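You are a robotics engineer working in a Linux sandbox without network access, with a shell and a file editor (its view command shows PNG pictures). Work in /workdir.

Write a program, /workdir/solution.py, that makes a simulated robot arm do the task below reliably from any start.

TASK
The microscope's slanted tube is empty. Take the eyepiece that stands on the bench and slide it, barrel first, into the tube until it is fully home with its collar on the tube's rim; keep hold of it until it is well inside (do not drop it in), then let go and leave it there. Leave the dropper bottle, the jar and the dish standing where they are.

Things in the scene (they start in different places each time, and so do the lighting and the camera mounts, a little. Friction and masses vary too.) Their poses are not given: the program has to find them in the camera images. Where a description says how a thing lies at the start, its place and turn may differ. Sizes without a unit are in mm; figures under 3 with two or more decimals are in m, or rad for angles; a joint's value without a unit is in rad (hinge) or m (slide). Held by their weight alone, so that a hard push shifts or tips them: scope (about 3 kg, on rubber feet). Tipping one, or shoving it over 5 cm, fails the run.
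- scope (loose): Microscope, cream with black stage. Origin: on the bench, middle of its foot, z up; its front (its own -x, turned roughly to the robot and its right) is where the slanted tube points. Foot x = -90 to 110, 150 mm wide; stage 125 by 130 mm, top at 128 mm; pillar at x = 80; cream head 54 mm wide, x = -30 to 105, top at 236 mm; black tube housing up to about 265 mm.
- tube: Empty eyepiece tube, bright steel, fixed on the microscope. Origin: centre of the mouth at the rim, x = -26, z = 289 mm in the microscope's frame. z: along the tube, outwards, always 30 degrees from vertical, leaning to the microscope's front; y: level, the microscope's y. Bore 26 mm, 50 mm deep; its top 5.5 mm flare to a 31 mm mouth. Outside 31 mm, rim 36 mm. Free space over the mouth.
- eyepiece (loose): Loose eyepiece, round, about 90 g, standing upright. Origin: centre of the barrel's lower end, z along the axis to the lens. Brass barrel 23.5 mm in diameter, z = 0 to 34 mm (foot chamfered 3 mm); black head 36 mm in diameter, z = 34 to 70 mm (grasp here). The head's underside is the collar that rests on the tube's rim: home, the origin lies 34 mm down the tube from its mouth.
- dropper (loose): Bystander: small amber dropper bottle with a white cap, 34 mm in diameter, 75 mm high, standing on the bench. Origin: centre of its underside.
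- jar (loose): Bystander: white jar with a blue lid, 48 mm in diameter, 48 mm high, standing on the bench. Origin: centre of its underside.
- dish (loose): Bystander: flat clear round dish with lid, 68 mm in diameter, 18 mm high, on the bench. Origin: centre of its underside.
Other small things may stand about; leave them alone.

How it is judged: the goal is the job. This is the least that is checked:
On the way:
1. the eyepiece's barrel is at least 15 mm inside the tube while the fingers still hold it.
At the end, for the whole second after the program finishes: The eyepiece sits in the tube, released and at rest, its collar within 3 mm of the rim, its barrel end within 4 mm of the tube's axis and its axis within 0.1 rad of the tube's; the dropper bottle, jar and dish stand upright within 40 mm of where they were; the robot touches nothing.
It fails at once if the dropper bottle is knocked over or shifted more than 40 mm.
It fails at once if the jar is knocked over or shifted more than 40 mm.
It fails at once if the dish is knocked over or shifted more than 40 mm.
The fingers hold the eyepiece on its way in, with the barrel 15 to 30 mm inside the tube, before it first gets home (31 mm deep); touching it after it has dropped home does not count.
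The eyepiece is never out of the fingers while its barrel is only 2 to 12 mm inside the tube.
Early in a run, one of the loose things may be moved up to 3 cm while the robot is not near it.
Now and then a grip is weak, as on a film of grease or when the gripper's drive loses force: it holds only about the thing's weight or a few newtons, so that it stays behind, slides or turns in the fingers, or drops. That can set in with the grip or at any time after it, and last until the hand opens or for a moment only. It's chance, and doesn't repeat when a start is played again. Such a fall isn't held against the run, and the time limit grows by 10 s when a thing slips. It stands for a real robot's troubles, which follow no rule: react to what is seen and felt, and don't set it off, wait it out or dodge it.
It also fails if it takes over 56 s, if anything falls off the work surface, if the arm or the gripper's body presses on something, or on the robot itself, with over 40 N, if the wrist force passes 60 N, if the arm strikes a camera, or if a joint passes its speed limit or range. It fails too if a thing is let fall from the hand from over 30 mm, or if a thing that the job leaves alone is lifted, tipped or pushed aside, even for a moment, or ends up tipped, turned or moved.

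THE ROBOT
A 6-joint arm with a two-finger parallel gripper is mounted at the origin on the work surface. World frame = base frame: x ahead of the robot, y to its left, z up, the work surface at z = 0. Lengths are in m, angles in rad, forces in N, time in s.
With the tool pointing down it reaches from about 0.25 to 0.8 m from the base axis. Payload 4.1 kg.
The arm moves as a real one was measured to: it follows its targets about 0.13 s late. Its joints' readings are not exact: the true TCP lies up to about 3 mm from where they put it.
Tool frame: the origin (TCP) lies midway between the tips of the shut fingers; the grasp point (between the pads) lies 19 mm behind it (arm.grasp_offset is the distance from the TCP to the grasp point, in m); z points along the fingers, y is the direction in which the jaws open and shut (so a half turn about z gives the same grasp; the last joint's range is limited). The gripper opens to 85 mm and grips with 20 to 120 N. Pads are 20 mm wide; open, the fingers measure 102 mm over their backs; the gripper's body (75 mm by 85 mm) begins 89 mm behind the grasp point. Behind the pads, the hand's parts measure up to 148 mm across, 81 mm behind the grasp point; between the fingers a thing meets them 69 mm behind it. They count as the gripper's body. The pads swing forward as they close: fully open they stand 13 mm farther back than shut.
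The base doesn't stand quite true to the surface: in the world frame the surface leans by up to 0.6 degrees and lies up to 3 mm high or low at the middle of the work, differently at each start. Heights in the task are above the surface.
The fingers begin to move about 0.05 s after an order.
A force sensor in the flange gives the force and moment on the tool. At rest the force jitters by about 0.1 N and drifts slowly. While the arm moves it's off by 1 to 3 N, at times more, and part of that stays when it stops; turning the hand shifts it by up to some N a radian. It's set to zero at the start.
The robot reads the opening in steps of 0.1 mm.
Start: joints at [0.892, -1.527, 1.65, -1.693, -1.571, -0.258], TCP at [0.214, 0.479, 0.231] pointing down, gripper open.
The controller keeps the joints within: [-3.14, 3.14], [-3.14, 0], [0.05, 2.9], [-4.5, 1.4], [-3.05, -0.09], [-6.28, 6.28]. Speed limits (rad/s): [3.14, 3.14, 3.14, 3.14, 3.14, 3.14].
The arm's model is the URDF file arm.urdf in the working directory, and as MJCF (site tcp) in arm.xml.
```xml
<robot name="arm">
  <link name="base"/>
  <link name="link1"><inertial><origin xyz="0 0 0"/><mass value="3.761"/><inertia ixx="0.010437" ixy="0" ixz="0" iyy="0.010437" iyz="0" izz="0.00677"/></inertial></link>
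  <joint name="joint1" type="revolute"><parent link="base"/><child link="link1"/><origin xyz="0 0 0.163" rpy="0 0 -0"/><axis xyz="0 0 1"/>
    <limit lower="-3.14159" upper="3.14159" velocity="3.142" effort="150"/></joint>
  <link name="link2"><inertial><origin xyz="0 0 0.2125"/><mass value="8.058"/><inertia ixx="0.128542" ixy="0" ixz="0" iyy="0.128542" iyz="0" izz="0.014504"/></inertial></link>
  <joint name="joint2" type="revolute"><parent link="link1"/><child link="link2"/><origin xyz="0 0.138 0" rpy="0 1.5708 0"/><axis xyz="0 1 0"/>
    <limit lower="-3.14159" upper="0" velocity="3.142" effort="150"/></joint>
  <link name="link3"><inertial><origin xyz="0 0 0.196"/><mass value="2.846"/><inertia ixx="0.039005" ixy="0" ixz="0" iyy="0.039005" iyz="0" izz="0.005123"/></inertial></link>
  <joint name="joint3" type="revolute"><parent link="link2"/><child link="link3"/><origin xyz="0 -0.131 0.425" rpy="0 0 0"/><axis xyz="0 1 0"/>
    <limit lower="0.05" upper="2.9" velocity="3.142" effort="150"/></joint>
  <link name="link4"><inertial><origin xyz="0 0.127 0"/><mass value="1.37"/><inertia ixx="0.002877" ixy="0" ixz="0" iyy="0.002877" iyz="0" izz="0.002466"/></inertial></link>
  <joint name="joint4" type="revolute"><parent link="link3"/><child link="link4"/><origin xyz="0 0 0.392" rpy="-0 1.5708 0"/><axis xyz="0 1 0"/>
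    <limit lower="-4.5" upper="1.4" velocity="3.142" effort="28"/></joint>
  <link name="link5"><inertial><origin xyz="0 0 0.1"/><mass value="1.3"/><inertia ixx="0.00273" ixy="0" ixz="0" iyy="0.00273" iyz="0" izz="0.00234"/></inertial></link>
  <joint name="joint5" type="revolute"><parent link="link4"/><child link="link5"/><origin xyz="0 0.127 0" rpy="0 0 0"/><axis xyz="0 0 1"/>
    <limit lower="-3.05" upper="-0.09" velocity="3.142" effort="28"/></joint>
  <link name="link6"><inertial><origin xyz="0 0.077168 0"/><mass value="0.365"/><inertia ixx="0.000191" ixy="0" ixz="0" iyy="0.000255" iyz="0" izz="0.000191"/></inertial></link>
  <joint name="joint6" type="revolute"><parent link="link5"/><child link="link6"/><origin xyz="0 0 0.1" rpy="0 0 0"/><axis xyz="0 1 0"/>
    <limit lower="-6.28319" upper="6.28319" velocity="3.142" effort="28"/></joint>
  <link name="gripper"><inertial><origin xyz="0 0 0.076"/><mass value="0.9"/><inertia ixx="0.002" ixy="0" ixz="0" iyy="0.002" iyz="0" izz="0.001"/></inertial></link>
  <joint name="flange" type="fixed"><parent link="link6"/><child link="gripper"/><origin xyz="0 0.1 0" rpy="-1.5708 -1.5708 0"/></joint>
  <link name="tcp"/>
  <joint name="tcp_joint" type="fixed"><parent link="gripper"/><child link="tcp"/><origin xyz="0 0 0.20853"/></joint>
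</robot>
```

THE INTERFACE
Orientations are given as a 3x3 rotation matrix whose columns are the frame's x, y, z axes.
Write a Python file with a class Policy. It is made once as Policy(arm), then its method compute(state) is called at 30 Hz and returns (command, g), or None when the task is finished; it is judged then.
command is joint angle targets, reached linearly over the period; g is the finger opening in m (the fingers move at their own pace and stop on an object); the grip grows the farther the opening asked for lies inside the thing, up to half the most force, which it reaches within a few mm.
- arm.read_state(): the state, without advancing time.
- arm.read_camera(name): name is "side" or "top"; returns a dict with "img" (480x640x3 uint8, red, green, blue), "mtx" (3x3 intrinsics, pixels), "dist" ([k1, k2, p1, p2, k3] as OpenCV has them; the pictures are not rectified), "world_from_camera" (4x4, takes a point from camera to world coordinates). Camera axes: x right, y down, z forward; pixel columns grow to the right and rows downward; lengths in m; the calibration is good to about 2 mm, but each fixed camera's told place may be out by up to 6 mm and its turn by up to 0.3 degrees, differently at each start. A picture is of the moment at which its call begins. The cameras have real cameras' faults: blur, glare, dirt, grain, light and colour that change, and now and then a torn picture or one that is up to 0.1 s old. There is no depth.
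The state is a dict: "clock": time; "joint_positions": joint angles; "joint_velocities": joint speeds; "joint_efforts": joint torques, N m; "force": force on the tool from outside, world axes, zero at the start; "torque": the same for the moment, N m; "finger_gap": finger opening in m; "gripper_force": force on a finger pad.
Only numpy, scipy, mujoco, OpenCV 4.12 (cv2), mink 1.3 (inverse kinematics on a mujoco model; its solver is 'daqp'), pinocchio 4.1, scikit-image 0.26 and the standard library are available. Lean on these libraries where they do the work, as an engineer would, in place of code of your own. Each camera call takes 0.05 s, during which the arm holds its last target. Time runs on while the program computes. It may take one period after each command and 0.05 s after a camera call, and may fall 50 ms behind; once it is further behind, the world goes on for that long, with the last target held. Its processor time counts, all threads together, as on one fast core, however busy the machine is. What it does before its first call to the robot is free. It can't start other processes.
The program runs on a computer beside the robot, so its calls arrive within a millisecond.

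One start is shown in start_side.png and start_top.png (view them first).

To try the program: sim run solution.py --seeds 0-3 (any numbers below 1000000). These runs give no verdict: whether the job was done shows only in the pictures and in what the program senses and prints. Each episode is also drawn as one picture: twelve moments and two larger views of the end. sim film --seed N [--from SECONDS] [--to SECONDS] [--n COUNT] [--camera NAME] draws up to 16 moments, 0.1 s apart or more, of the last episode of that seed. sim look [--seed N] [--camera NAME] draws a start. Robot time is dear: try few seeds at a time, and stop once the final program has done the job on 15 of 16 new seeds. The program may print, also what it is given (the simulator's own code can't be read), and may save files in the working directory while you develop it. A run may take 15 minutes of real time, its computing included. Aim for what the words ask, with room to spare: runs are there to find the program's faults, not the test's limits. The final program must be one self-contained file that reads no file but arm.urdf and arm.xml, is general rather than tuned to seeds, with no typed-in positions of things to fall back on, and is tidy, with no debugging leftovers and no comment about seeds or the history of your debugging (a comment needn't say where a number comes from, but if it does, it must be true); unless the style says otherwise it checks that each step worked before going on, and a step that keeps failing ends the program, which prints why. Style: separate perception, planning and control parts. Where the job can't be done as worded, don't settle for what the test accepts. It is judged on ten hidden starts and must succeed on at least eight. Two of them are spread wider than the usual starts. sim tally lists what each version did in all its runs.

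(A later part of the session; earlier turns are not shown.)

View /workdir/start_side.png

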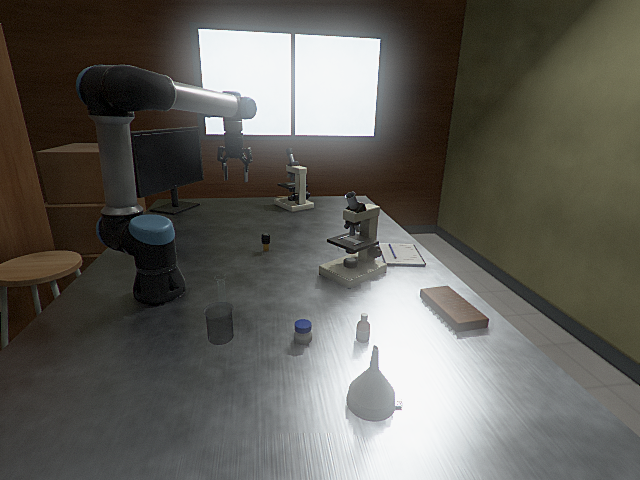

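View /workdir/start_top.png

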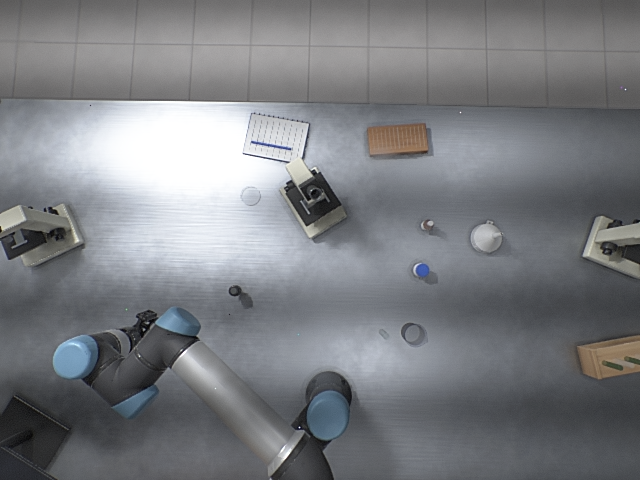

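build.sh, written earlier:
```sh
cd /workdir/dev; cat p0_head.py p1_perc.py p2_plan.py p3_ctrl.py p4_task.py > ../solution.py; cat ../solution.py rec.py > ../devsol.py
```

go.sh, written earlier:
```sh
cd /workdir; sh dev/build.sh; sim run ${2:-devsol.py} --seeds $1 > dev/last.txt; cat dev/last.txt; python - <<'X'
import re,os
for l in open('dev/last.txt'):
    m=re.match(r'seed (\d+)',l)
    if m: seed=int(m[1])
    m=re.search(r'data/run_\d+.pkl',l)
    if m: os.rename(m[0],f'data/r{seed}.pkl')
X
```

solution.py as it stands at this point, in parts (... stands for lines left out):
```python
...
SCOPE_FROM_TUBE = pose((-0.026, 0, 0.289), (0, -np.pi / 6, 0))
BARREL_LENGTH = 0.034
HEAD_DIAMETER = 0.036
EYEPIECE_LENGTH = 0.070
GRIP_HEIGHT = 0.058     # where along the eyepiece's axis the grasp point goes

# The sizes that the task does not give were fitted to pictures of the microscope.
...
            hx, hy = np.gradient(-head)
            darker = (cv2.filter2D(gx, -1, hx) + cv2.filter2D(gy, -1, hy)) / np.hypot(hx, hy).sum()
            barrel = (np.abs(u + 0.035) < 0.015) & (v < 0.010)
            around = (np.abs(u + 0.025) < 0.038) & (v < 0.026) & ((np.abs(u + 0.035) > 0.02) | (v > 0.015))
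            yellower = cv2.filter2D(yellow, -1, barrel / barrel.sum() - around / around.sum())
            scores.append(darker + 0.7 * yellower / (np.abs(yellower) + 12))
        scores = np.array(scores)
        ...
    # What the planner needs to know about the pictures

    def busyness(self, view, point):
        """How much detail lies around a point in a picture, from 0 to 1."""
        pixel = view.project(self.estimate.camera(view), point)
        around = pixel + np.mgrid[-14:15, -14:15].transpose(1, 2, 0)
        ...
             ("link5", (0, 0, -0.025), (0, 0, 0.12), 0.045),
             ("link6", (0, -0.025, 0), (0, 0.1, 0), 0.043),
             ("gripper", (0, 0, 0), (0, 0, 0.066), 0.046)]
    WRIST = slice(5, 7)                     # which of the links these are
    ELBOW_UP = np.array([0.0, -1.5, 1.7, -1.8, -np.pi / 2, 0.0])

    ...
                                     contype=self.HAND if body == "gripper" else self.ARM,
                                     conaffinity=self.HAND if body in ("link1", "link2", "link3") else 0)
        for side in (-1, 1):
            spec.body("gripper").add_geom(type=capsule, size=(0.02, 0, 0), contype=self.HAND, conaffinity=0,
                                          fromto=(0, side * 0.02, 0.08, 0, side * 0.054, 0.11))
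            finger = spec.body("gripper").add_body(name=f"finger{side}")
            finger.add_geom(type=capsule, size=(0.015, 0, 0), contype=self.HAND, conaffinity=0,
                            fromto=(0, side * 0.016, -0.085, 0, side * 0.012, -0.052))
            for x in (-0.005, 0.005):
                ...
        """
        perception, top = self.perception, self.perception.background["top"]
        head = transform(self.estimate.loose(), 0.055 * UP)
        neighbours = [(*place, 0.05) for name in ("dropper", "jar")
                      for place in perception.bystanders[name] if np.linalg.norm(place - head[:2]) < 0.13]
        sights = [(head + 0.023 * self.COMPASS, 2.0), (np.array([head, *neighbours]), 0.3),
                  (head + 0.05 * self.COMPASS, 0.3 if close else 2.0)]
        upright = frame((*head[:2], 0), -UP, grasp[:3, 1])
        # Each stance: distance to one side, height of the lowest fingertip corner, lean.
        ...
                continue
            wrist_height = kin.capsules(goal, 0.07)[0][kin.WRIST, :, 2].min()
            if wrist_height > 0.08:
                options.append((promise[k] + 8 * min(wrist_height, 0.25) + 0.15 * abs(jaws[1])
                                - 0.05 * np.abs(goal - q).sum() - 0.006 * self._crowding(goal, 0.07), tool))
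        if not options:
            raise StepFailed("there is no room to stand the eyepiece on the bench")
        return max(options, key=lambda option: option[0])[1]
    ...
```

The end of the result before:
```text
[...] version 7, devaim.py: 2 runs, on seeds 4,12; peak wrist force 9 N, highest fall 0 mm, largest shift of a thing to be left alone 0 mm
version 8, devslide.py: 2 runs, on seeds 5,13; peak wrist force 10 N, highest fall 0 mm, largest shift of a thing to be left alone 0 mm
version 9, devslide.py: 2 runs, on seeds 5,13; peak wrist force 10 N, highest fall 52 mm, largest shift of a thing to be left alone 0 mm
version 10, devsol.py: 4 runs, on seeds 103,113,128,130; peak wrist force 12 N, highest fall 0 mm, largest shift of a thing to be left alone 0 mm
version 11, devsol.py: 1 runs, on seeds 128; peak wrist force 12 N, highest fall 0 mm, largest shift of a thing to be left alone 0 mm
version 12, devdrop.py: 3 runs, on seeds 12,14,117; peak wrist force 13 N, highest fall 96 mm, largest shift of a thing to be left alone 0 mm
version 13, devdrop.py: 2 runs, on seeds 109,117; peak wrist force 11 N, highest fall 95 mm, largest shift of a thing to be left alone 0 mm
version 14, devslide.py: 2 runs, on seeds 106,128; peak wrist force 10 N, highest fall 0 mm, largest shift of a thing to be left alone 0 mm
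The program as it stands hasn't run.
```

```bash
cd /workdir && sed -n 350,490p solution.py; awk 'length>105{print FILENAME":"FNR": "length}' dev/p*_*.py; for n in $(grep -oE '^\s*[A-Z_]{3,} =' solution.py | tr -d ' ='|sort -u); do c=$(grep -c "\b$n\b" solution.py); [ $c -lt 2 ] && echo unused $n; done; for n in $(grep -oE 'def [a-z_]+' solution.py | cut -c5-|sort -u); do c=$(grep -c "\b$n\b" solution.py); [ $c -lt 2 ] && echo unused def $n; done; cat dev/go.sh dev/ed.py
```

```text

    def scope(self, x=None):
        return self._on_bench(self.SCOPE, x)

    def tube(self):
        return self.scope() @ SCOPE_FROM_TUBE

    def loose(self, x=None):
        return self._on_bench(self.LOOSE, x) @ self.rest

    def in_hand(self, x=None):
        """The eyepiece's pose in the tool frame."""
        *shift, pitch = self._values(self.GRIP, x)
        return (pose(shift - self.grasp_offset * UP, (0, pitch, 0))
                @ pose(GRIP_HEIGHT * UP, (np.pi, 0, 0)))

    def jacobian(self, function, x):
        value = function(x)
        return value, np.stack([function(x + d) - value for d in np.eye(x.size) * 1e-6], -1) / 1e-6


class Perception:
    """Finds the things in the pictures and keeps the estimate up to date."""

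    REGION = (0.15, -0.64), (0.86, 0.64)    # the part of the bench that the arm reaches
    MIN_POINTS = 8

    def __init__(self, grasp_offset):
        self.estimate = Estimate(grasp_offset)
        self.scope_known = False
        self.background = {}                # the first view from each camera
        self.first_place = None             # where the eyepiece was first gripped
        self.bystanders = {}                # for each name, the places where it may stand
        self.clutter = np.zeros((0, 2))     # places that do not look like bare bench

    def survey(self, views, near, touched):
        """Bring the whole scene up to date from both views; True if the eyepiece is found."""
        self.background = self.background or {view.name: view for view in views}
        if not (self.scope_known and self.scope_in_place(views)):
            self.find_scope(views)
        found = self.find_eyepiece(views, near, may_lie=touched)
        if found and not self.bystanders:
            self.map_clutter(views[0])
        if found and not touched:
            self.find_bystanders(views[0])
        return found

    # Fitting outlines

    def _pixel_covariance(self, view, place, point):
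        est = self.estimate
        _, J = est.jacobian(
            lambda x: view.project(est.camera(view, x), transform(place(x), point)), est.x)
        return J @ est.P @ J.T + 0.2 * np.eye(2)

    def _align(self, view, outline, covariance, newcomer=False):
        """The likely shift in the picture that best puts an outline on edges, and its merit.

        A newcomer is a thing that was not at this place in the first views: the edges seen
        there count little, and its brass has to show.
        """
        if len(outline.points) < self.MIN_POINTS:
            return np.zeros(2), 0.0
        reach = np.minimum(np.ceil(3.5 * np.sqrt(np.diag(covariance))), 10)
        shifts = np.stack(np.meshgrid(*(np.arange(-r, r + 0.1, 2 / 3) for r in reach)), -1)
        shifts = shifts.reshape(-1, 2)
        penalty = 0.008 * ((shifts @ np.linalg.inv(covariance)) * shifts).sum(1)
        shifts, penalty = shifts[penalty < 0.13], penalty[penalty < 0.13]
        some = slice(None, None, len(outline.points) // 100 + 1)
        pixels, normals, brass = (outline.pixels[some] + shifts[:, None], outline.normals[some],
                                  outline.brass[some])
        evidence = view.evidence(pixels, normals)
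        if newcomer:
            evidence -= 0.7 * np.minimum(evidence, self.background[view.name].evidence(pixels, normals))
        merit = evidence.mean(1)
        if newcomer and brass.sum() >= self.MIN_POINTS:
            merit = 0.6 * merit + 0.4 * view.brass_evidence(pixels[:, brass], normals[brass]).mean(1)
        merit -= penalty
        return shifts[merit.argmax()], merit.max()

    def _fit(self, model, place, views, blockers=(), newcomer=False):
        """Iterated Kalman update from a model's edges; place(x) is the model's pose.

        Returns for each camera the mean edge evidence along the fitted outline.
        """
        est = self.estimate
        x, prior = est.x.copy(), np.linalg.inv(est.P)
        information = prior
        for iteration, reach in enumerate((2.0, 2.0, 1.5, 1.5)):
            information, pull = prior.copy(), prior @ (est.x - x)
            for view in views:
                outline = trace(model, place(x), view, est.camera(view, x), blockers)
                if len(outline.points) < self.MIN_POINTS:
                    continue
                pixels = outline.pixels
                if iteration == 0:
                    covariance = self._pixel_covariance(view, place, outline.points.mean(0))
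                    pixels = pixels + self._align(view, outline, covariance, newcomer)[0]
                edges, weight = view.nearest_edges(pixels, outline.normals, reach)

                def misfit(x):
                    seen = view.project(est.camera(view, x), transform(place(x), outline.points))
                    return ((seen - edges) * outline.normals).sum(1)

                residual, J = est.jacobian(misfit, x)
                # Neighbouring points err together, so a long outline counts less per point.
                weight = weight * 2 / (1 + len(weight) / 150)
                # Blur and glare swell or shrink an outline; that must not pass for distance.
                swell = np.c_[np.full(len(weight), 0.3),
                              0.01 * ((edges - edges.mean(0)) * outline.normals).sum(1)]
                gain = J.T * weight
                gain -= gain @ swell @ np.linalg.solve(np.eye(2) + (swell.T * weight) @ swell,
                                                       swell.T * weight)
                information += gain @ J
                pull -= gain @ residual
            x += np.linalg.solve(information, pull)
        est.x, est.P = x, np.linalg.inv(information)
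        return [self._support(model, place(x), view, blockers) for view in views]

    def _support(self, model, thing, view, blockers=()):
        outline = trace(model, thing, view, self.estimate.camera(view), blockers)
        if len(outline.points) < self.MIN_POINTS:
            return 0.0
        return float(view.evidence(outline.pixels[None], outline.normals).mean())

    # The microscope

    @staticmethod
    def _scope_template():
        """Edge points seen from above: (height, x y, direction of rising brightness, signed)."""
        lines = [(128, (-62, -58), (-62, 58), (-1, 0), True),
                 (236, (105, -20), (105, 20), (-1, 0), True),
                 (236, (36, -18), (36, 18), (1, 0), True),
                 (30, (-90, -65), (-90, 65), (1, 0), False)]
        for s in (-1, 1):
            lines += [(128, (-56, 65 * s), (40, 65 * s), (0, s), True),
                      (236, (40, 27 * s), (100, 27 * s), (0, -s), True),
                      (30, (-80, 75 * s), (80, 75 * s), (0, s), False)]
        return [(z / 1000, p / 1000, np.array(normal), signed)
                for z, a, b, normal, signed in lines
                for p in np.linspace(a, b, int(np.linalg.norm(np.subtract(a, b)) / 12) + 1)]
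dev/p1_perc.py:486: 107
dev/p2_plan.py:32: 108
dev/p2_plan.py:313: 106
dev/p2_plan.py:407: 108
unused EYEPIECE_LENGTH
unused def compute
cd /workdir; sh dev/build.sh; sim run ${2:-devsol.py} --seeds $1 > dev/last.txt; cat dev/last.txt; python - <<'X'
import re,os
for l in open('dev/last.txt'):
    m=re.match(r'seed (\d+)',l)
    if m: seed=int(m[1])
    m=re.search(r'data/run_\d+.pkl',l)
    if m: os.rename(m[0],f'data/r{seed}.pkl')
X
def sub(path, old, new):
    s=open(path).read(); assert s.count(old)==1,(path,old,s.count(old)); open(path,'w').write(s.replace(old,new))
def cut(path, start, end, new):
    s=open(path).read(); i=s.index(start); j=s.index(end,i) if end else len(s); open(path,'w').write(s[:i]+new+s[j:])
```

```bash
cd /workdir/dev && python - <<'X'
from ed import *
sub('p0_head.py','EYEPIECE_LENGTH = 0.070\n','')
sub('p1_perc.py','"""How much detail lies around a point in a picture, from 0 to 1."""','"""How poor a backdrop a picture is around a point: up to 1 each for detail and darkness."""')
sub('p1_perc.py','''        """Edge points seen from above: (height, x y, direction of rising brightness, signed)."""
        lines = [''','''        """Edge points seen from above: (height, x y, direction of rising brightness, signed)."""
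        # Each line, in mm: height, its two ends, its normal, and whether the normal's sign counts.
        lines = [''')
sub('p1_perc.py','''            around = (np.abs(u + 0.025) < 0.038) & (v < 0.026) & ((np.abs(u + 0.035) > 0.02) | (v > 0.015))
''','''            around = ((np.abs(u + 0.025) < 0.038) & (v < 0.026)
                      & ((np.abs(u + 0.035) > 0.02) | (v > 0.015)))
''')
sub('p2_plan.py','''            spec.body("gripper").add_geom(type=capsule, size=(0.02, 0, 0), contype=self.HAND, conaffinity=0,
                                          fromto=(0, side * 0.02, 0.08, 0, side * 0.054, 0.11))
''','''            spec.body("gripper").add_geom(type=capsule, size=(0.02, 0, 0),
                                          contype=self.HAND, conaffinity=0,
                                          fromto=(0, side * 0.02, 0.08, 0, side * 0.054, 0.11))
''')
sub('p2_plan.py','''        neighbours = [(*place, 0.05) for name in ("dropper", "jar")
                      for place in perception.bystanders[name] if np.linalg.norm(place - head[:2]) < 0.13]
''','''        neighbours = [(*place, 0.05) for name in ("dropper", "jar")
                      for place in perception.bystanders[name]
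                      if np.linalg.norm(place - head[:2]) < 0.13]
''')
sub('p2_plan.py','''                options.append((promise[k] + 8 * min(wrist_height, 0.25) + 0.15 * abs(jaws[1])
                                - 0.05 * np.abs(goal - q).sum() - 0.006 * self._crowding(goal, 0.07), tool))
''','''                merit = (promise[k] + 8 * min(wrist_height, 0.25) + 0.15 * abs(jaws[1])
                         - 0.05 * np.abs(goal - q).sum() - 0.006 * self._crowding(goal, 0.07))
                options.append((merit, tool))
''')
sub('p2_plan.py','# which of the links these are',"# the wrist's entries in LINKS")
X
cd /workdir && sh dev/build.sh && python -c "import ast;ast.parse(open('solution.py').read())" && sim run solution.py --seeds 200-203
```

```text
seed 200: ran (41.08 s, 4.12 s of it while the program computed)
  peaks (forces smoothed over 0.04 s; joint_speed as a share of its limit): {'wrist_N': 11.17, 'joint_speed': 0.6}
  printed:
      7.1 s: gripped the eyepiece at (0.440, 0.381)
      7.6 s: attempt 1 failed: the grip has gone weak
     26.4 s: gripped the eyepiece at (0.577, 0.393)
     37.7 s: slid in 36.9 mm, giving way 1.6 mm, up to a stop
     39.5 s: done: the eyepiece is seen home in the tube, 34 mm deep
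seed 201: ran (25.62 s, 2.55 s of it while the program computed)
  peaks (forces smoothed over 0.04 s; joint_speed as a share of its limit): {'wrist_N': 11.41, 'joint_speed': 0.55}
  printed:
      5.0 s: the eyepiece has moved
     10.7 s: the grip is weak; taking it afresh
     12.1 s: gripped the eyepiece at (0.539, -0.171)
     22.2 s: slid in 35.1 mm, giving way 0.2 mm, up to a stop
     24.0 s: done: the eyepiece is seen home in the tube, 34 mm deep
seed 202: ran (22.49 s, 1.99 s of it while the program computed)
  peaks (forces smoothed over 0.04 s; joint_speed as a share of its limit): {'wrist_N': 11.52, 'joint_speed': 0.56}
  printed:
      8.3 s: gripped the eyepiece at (0.577, -0.353)
     19.1 s: slid in 34.2 mm, giving way 0.4 mm, up to a stop
     20.9 s: done: the eyepiece is seen home in the tube, 32 mm deep
seed 203: ran (23.94 s, 2.67 s of it while the program computed)
  peaks (forces smoothed over 0.04 s; joint_speed as a share of its limit): {'wrist_N': 9.14, 'joint_speed': 0.56}
  printed:
      2.6 s: the eyepiece has moved
      8.5 s: gripped the eyepiece at (0.335, 0.439)
     20.5 s: slid in 33.0 mm, giving way 0.2 mm, up to a stop
     22.3 s: done: the eyepiece is seen home in the tube, 32 mm deep
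seed 200 drawn, picture: /workdir/pics/film_79_200.png
seed 201 drawn, picture: /workdir/pics/film_79_201.png
seed 202 drawn, picture: /workdir/pics/film_79_202.png
seed 203 drawn, picture: /workdir/pics/film_79_203.png
4 run
```

View /workdir/pics/film_79_200.png

View /workdir/pics/film_79_201.png

```bash
cd /workdir && sim tally | tail -2; sim film --seed 200 --from 7 --to 27 --n 16 --camera side
```

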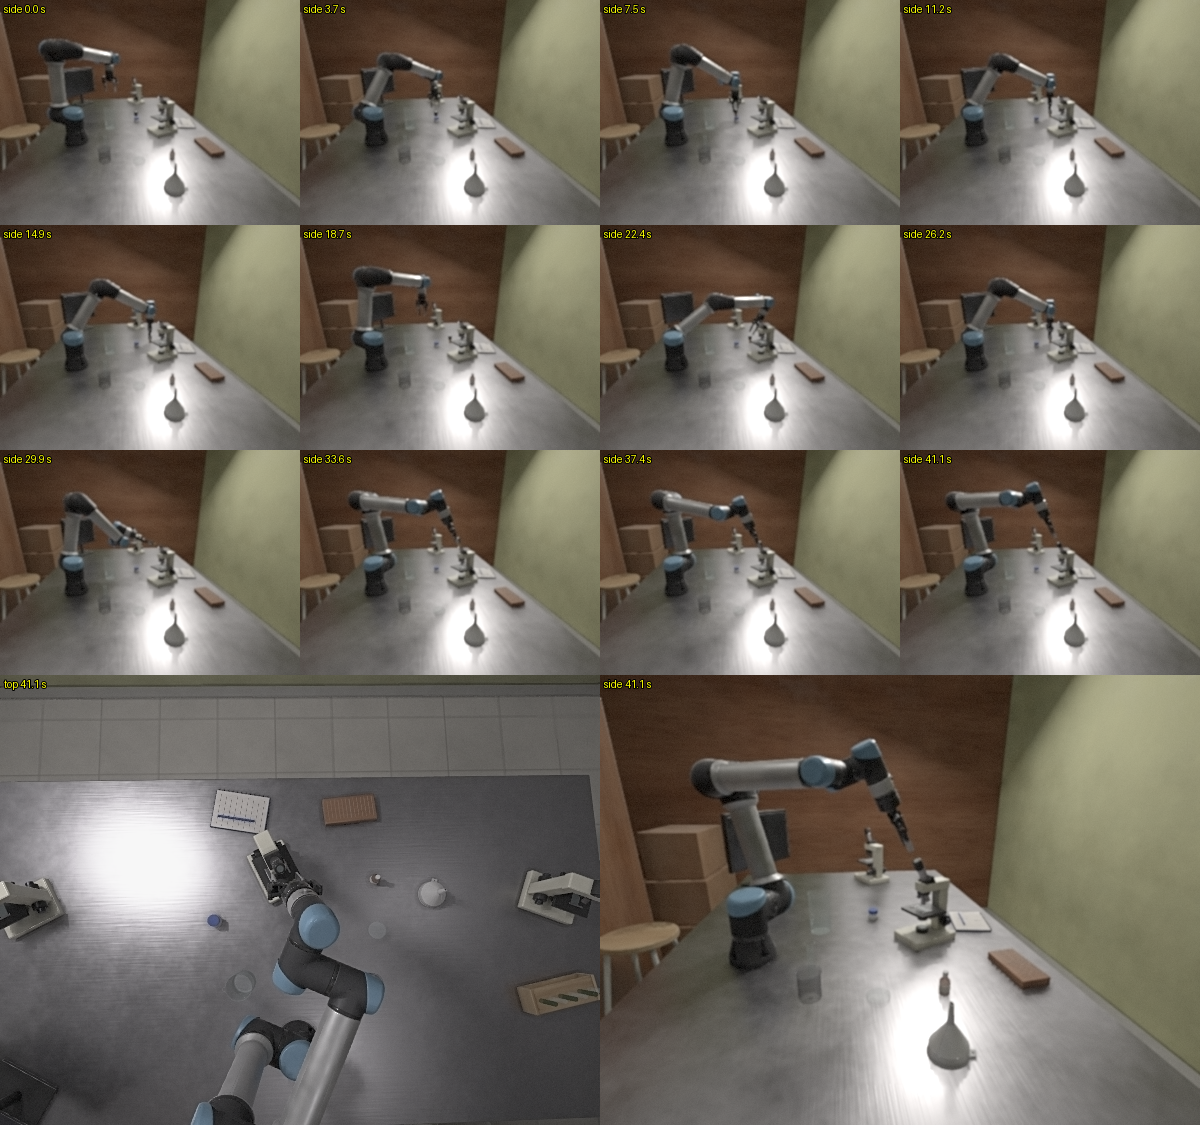

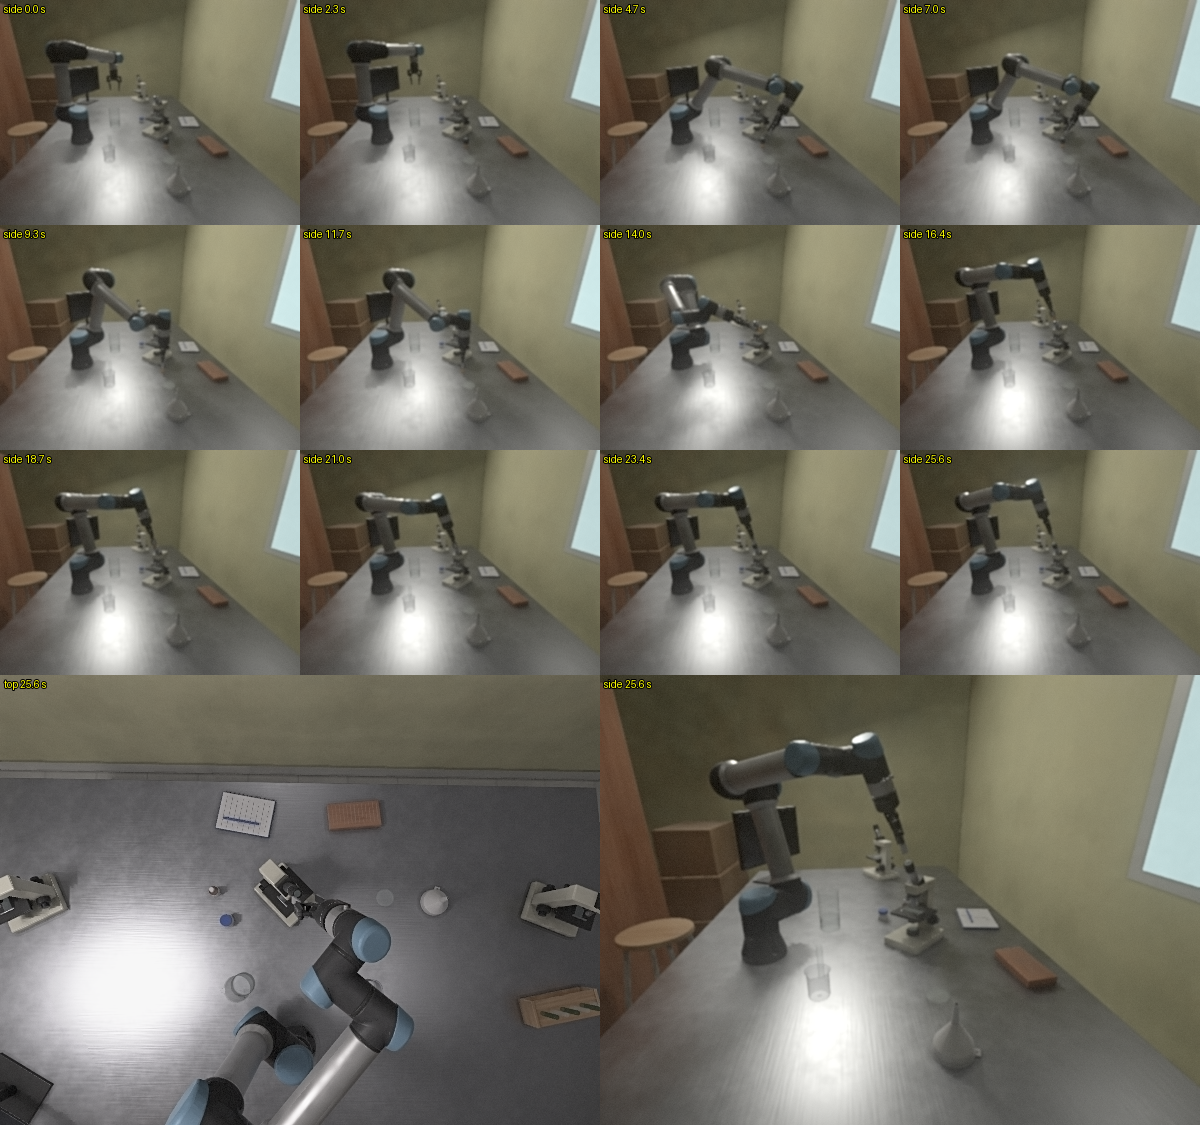

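```text
version 14, devslide.py: 2 runs, on seeds 106,128; peak wrist force 10 N, highest fall 0 mm, largest shift of a thing to be left alone 0 mm
version 15, solution.py as it stands: 4 runs, on seeds 200-203; peak wrist force 12 N, highest fall 0 mm, largest shift of a thing to be left alone 0 mm
picture: /workdir/pics/part_3_200.png
```

View /workdir/pics/part_3_200.png

```bash
cd /workdir && sim film --seed 200 --from 6.5 --to 22 --n 16 --camera top; cat dev/t5.py; ls dev data | head -120
```

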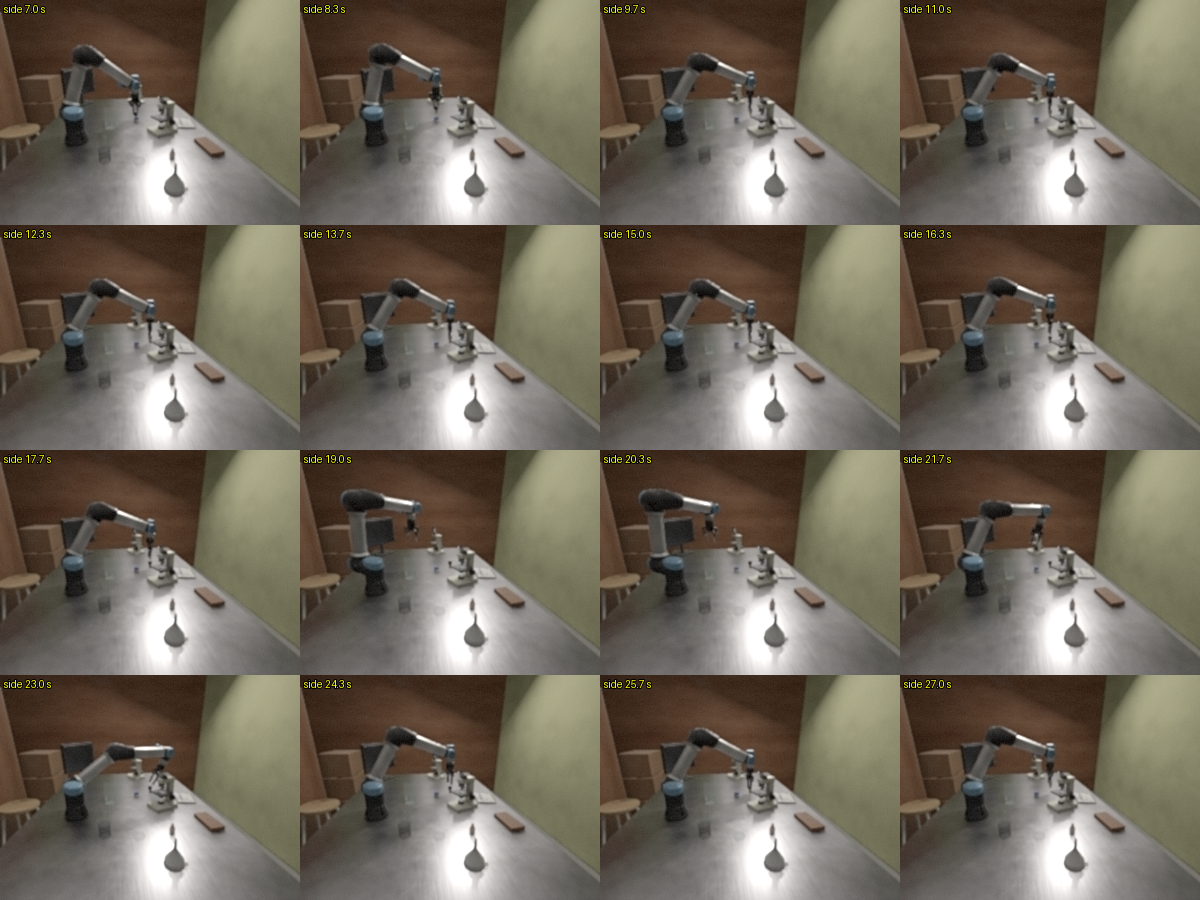

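```text
picture: /workdir/pics/part_4_200.png
from looks import *
import time
rng=np.random.default_rng(int(sys.argv[1])); d=load(0); q=d['state']['joint_positions']; V=[View(n,d[n][:3],kin.capsules(q,.085)) for n in CAMERAS]
T=[];bad=0
for n in range(60):
    P=Perception(.0188); P.background={v.name:v for v in V}; pl=Planner(kin,P); e=P.estimate; kin.set_load(None)
    e.x[15:18]=rng.uniform((.42,-.2,-.2),(.76,.2,1.45)); Si=np.linalg.inv(e.scope())
    def free(p,m): l=transform(Si,(*p,0)); return np.hypot(max(abs(l[0]-.01)-.1,0),max(abs(l[1])-.075,0))>m
    while True:
        p=rng.uniform((.32,-.46),(.73,.46))
        if free(p,.04) and np.hypot(*p)<.8 and abs(p[1])>.08: break
    while True:
        b=p+heading(rng.uniform(0,7))[:2]*rng.uniform(.055,.14)
        if free(b,.03): break
    e.x[18:20]=p; P.bystanders={'dropper':[b],'jar':[],'dish':[]}; P.clutter=np.array([[.2,.2]]*6); pl.update_obstacles(); st='grasp'
    try:
        g,op=pl.grasp(q); st='look'; lo=pl.lookout(g,op,q,True); st='r0'; r=[pl.route(q,lo,.085)]; g,op=pl.grasp(lo); st='r1'; qu=kin.solve_afar(pose(.055*UP)@g,lo[5]); r.append(pl.hop(lo,pose(.055*UP)@g,op)); r.append(pl.line(qu,g,.06))
        P.note_grasp(g); kin.set_load(e.in_hand()); st='show'; sh=pl.showings(qu)[0]; st='r2'; r.append(pl.route(qu,sh,.033)); st='entry'; sp,en=pl.entry(sh); st='r3'; r.append(pl.route(sh,en,.033))
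        st='in'; r.append(pl.line(en,pl.in_tube(sp,.04),.1)); r.append(pl.line(r[-1][-1],pl.in_tube(sp,-.04),.1)); st='sd'; sd=pl.set_down(en); pl.route(en,kin.solve_afar(pose(.025*UP)@sd,en[5]),.033)
        A=np.vstack(r); vis=P.share_in_sight(V[0],transform(e.loose(),.05*UP)+.02*pl.COMPASS,kin.capsules(lo,op))
        low=min(kin.capsules(x,.04)[0][3:8,:,2][:,1].min() for x in np.vstack([r[0],r[3],r[4]])[::3])
        T.append([sum(map(len,r[:5]))/30,min((kin.capsules(x,op)[0][-6:,:,2]-kin.capsules(x,op)[1][-6:,None]).min() for x in r[1]),vis,low,np.linalg.norm(kin.tool(lo)[:3,3]-e.loose()[:3,3]),max(np.linalg.norm(kin.tool(x)[:3,3]-e.loose()[:3,3]) for x in r[1]),*A.min(0)[1:5],*A.max(0)[1:5],np.abs(A[:,5]).max()])
    except StepFailed as f: bad+=1; print(st,f,e.x[15:20].round(2),transform(Si,(*p,0)).round(3),(b-p).round(3))
np.set_printoptions(linewidth=200,suppress=True); T=np.array(T); print(bad,'\n',np.percentile(T,[0,10,50,90,100],axis=0).round(3)[:,:6])
data:
keep
r0.pkl
r1.pkl
r103.pkl
r106.pkl
r109.pkl
r11.pkl
r113.pkl
r117.pkl
r12.pkl
r128.pkl
r13.pkl
r130.pkl
r14.pkl
r2.pkl
r3.pkl
r4.pkl
r5.pkl
r6.pkl
r7.pkl
r8.pkl
r9.pkl
run_1799221031235775554.pkl
s0.pkl
s1.pkl
s10.pkl
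s100.pkl
s101.pkl
s102.pkl
s103.pkl
s104.pkl
s105.pkl
s106.pkl
s107.pkl
s108.pkl
s109.pkl
s11.pkl
s110.pkl
s111.pkl
s112.pkl
s113.pkl
s114.pkl
s115.pkl
s116.pkl
s117.pkl
s118.pkl
s119.pkl
s120.pkl
s121.pkl
s122.pkl
s123.pkl
s124.pkl
s125.pkl
s126.pkl
s127.pkl
s128.pkl
s129.pkl
s130.pkl
s131.pkl
s2.pkl
s3.pkl
s4.pkl
s5.pkl
s6.pkl
s7.pkl
s8.pkl
s9.pkl

dev:
build.sh
capture.py
coarse.pkl
common.py
ed.py
fine.pkl
go.sh
inj_aim.py
inj_drop.py
inj_slide.py
last.txt
looks.py
o0.6.txt
o1.5.txt
o1.txt
o2.2.txt
o2.txt
o3.txt
o4.txt
p0_head.py
p1_perc.py
p2_plan.py
p3_ctrl.py
p4_task.py
plot.py
rec.py
rename.py
t1.py
t2.py
t3.py
t4.py
t5.py
t6.py
t7.py
t8.py
t_det.py
truth.py
vis0.py
vis1.py
vis2.py
```

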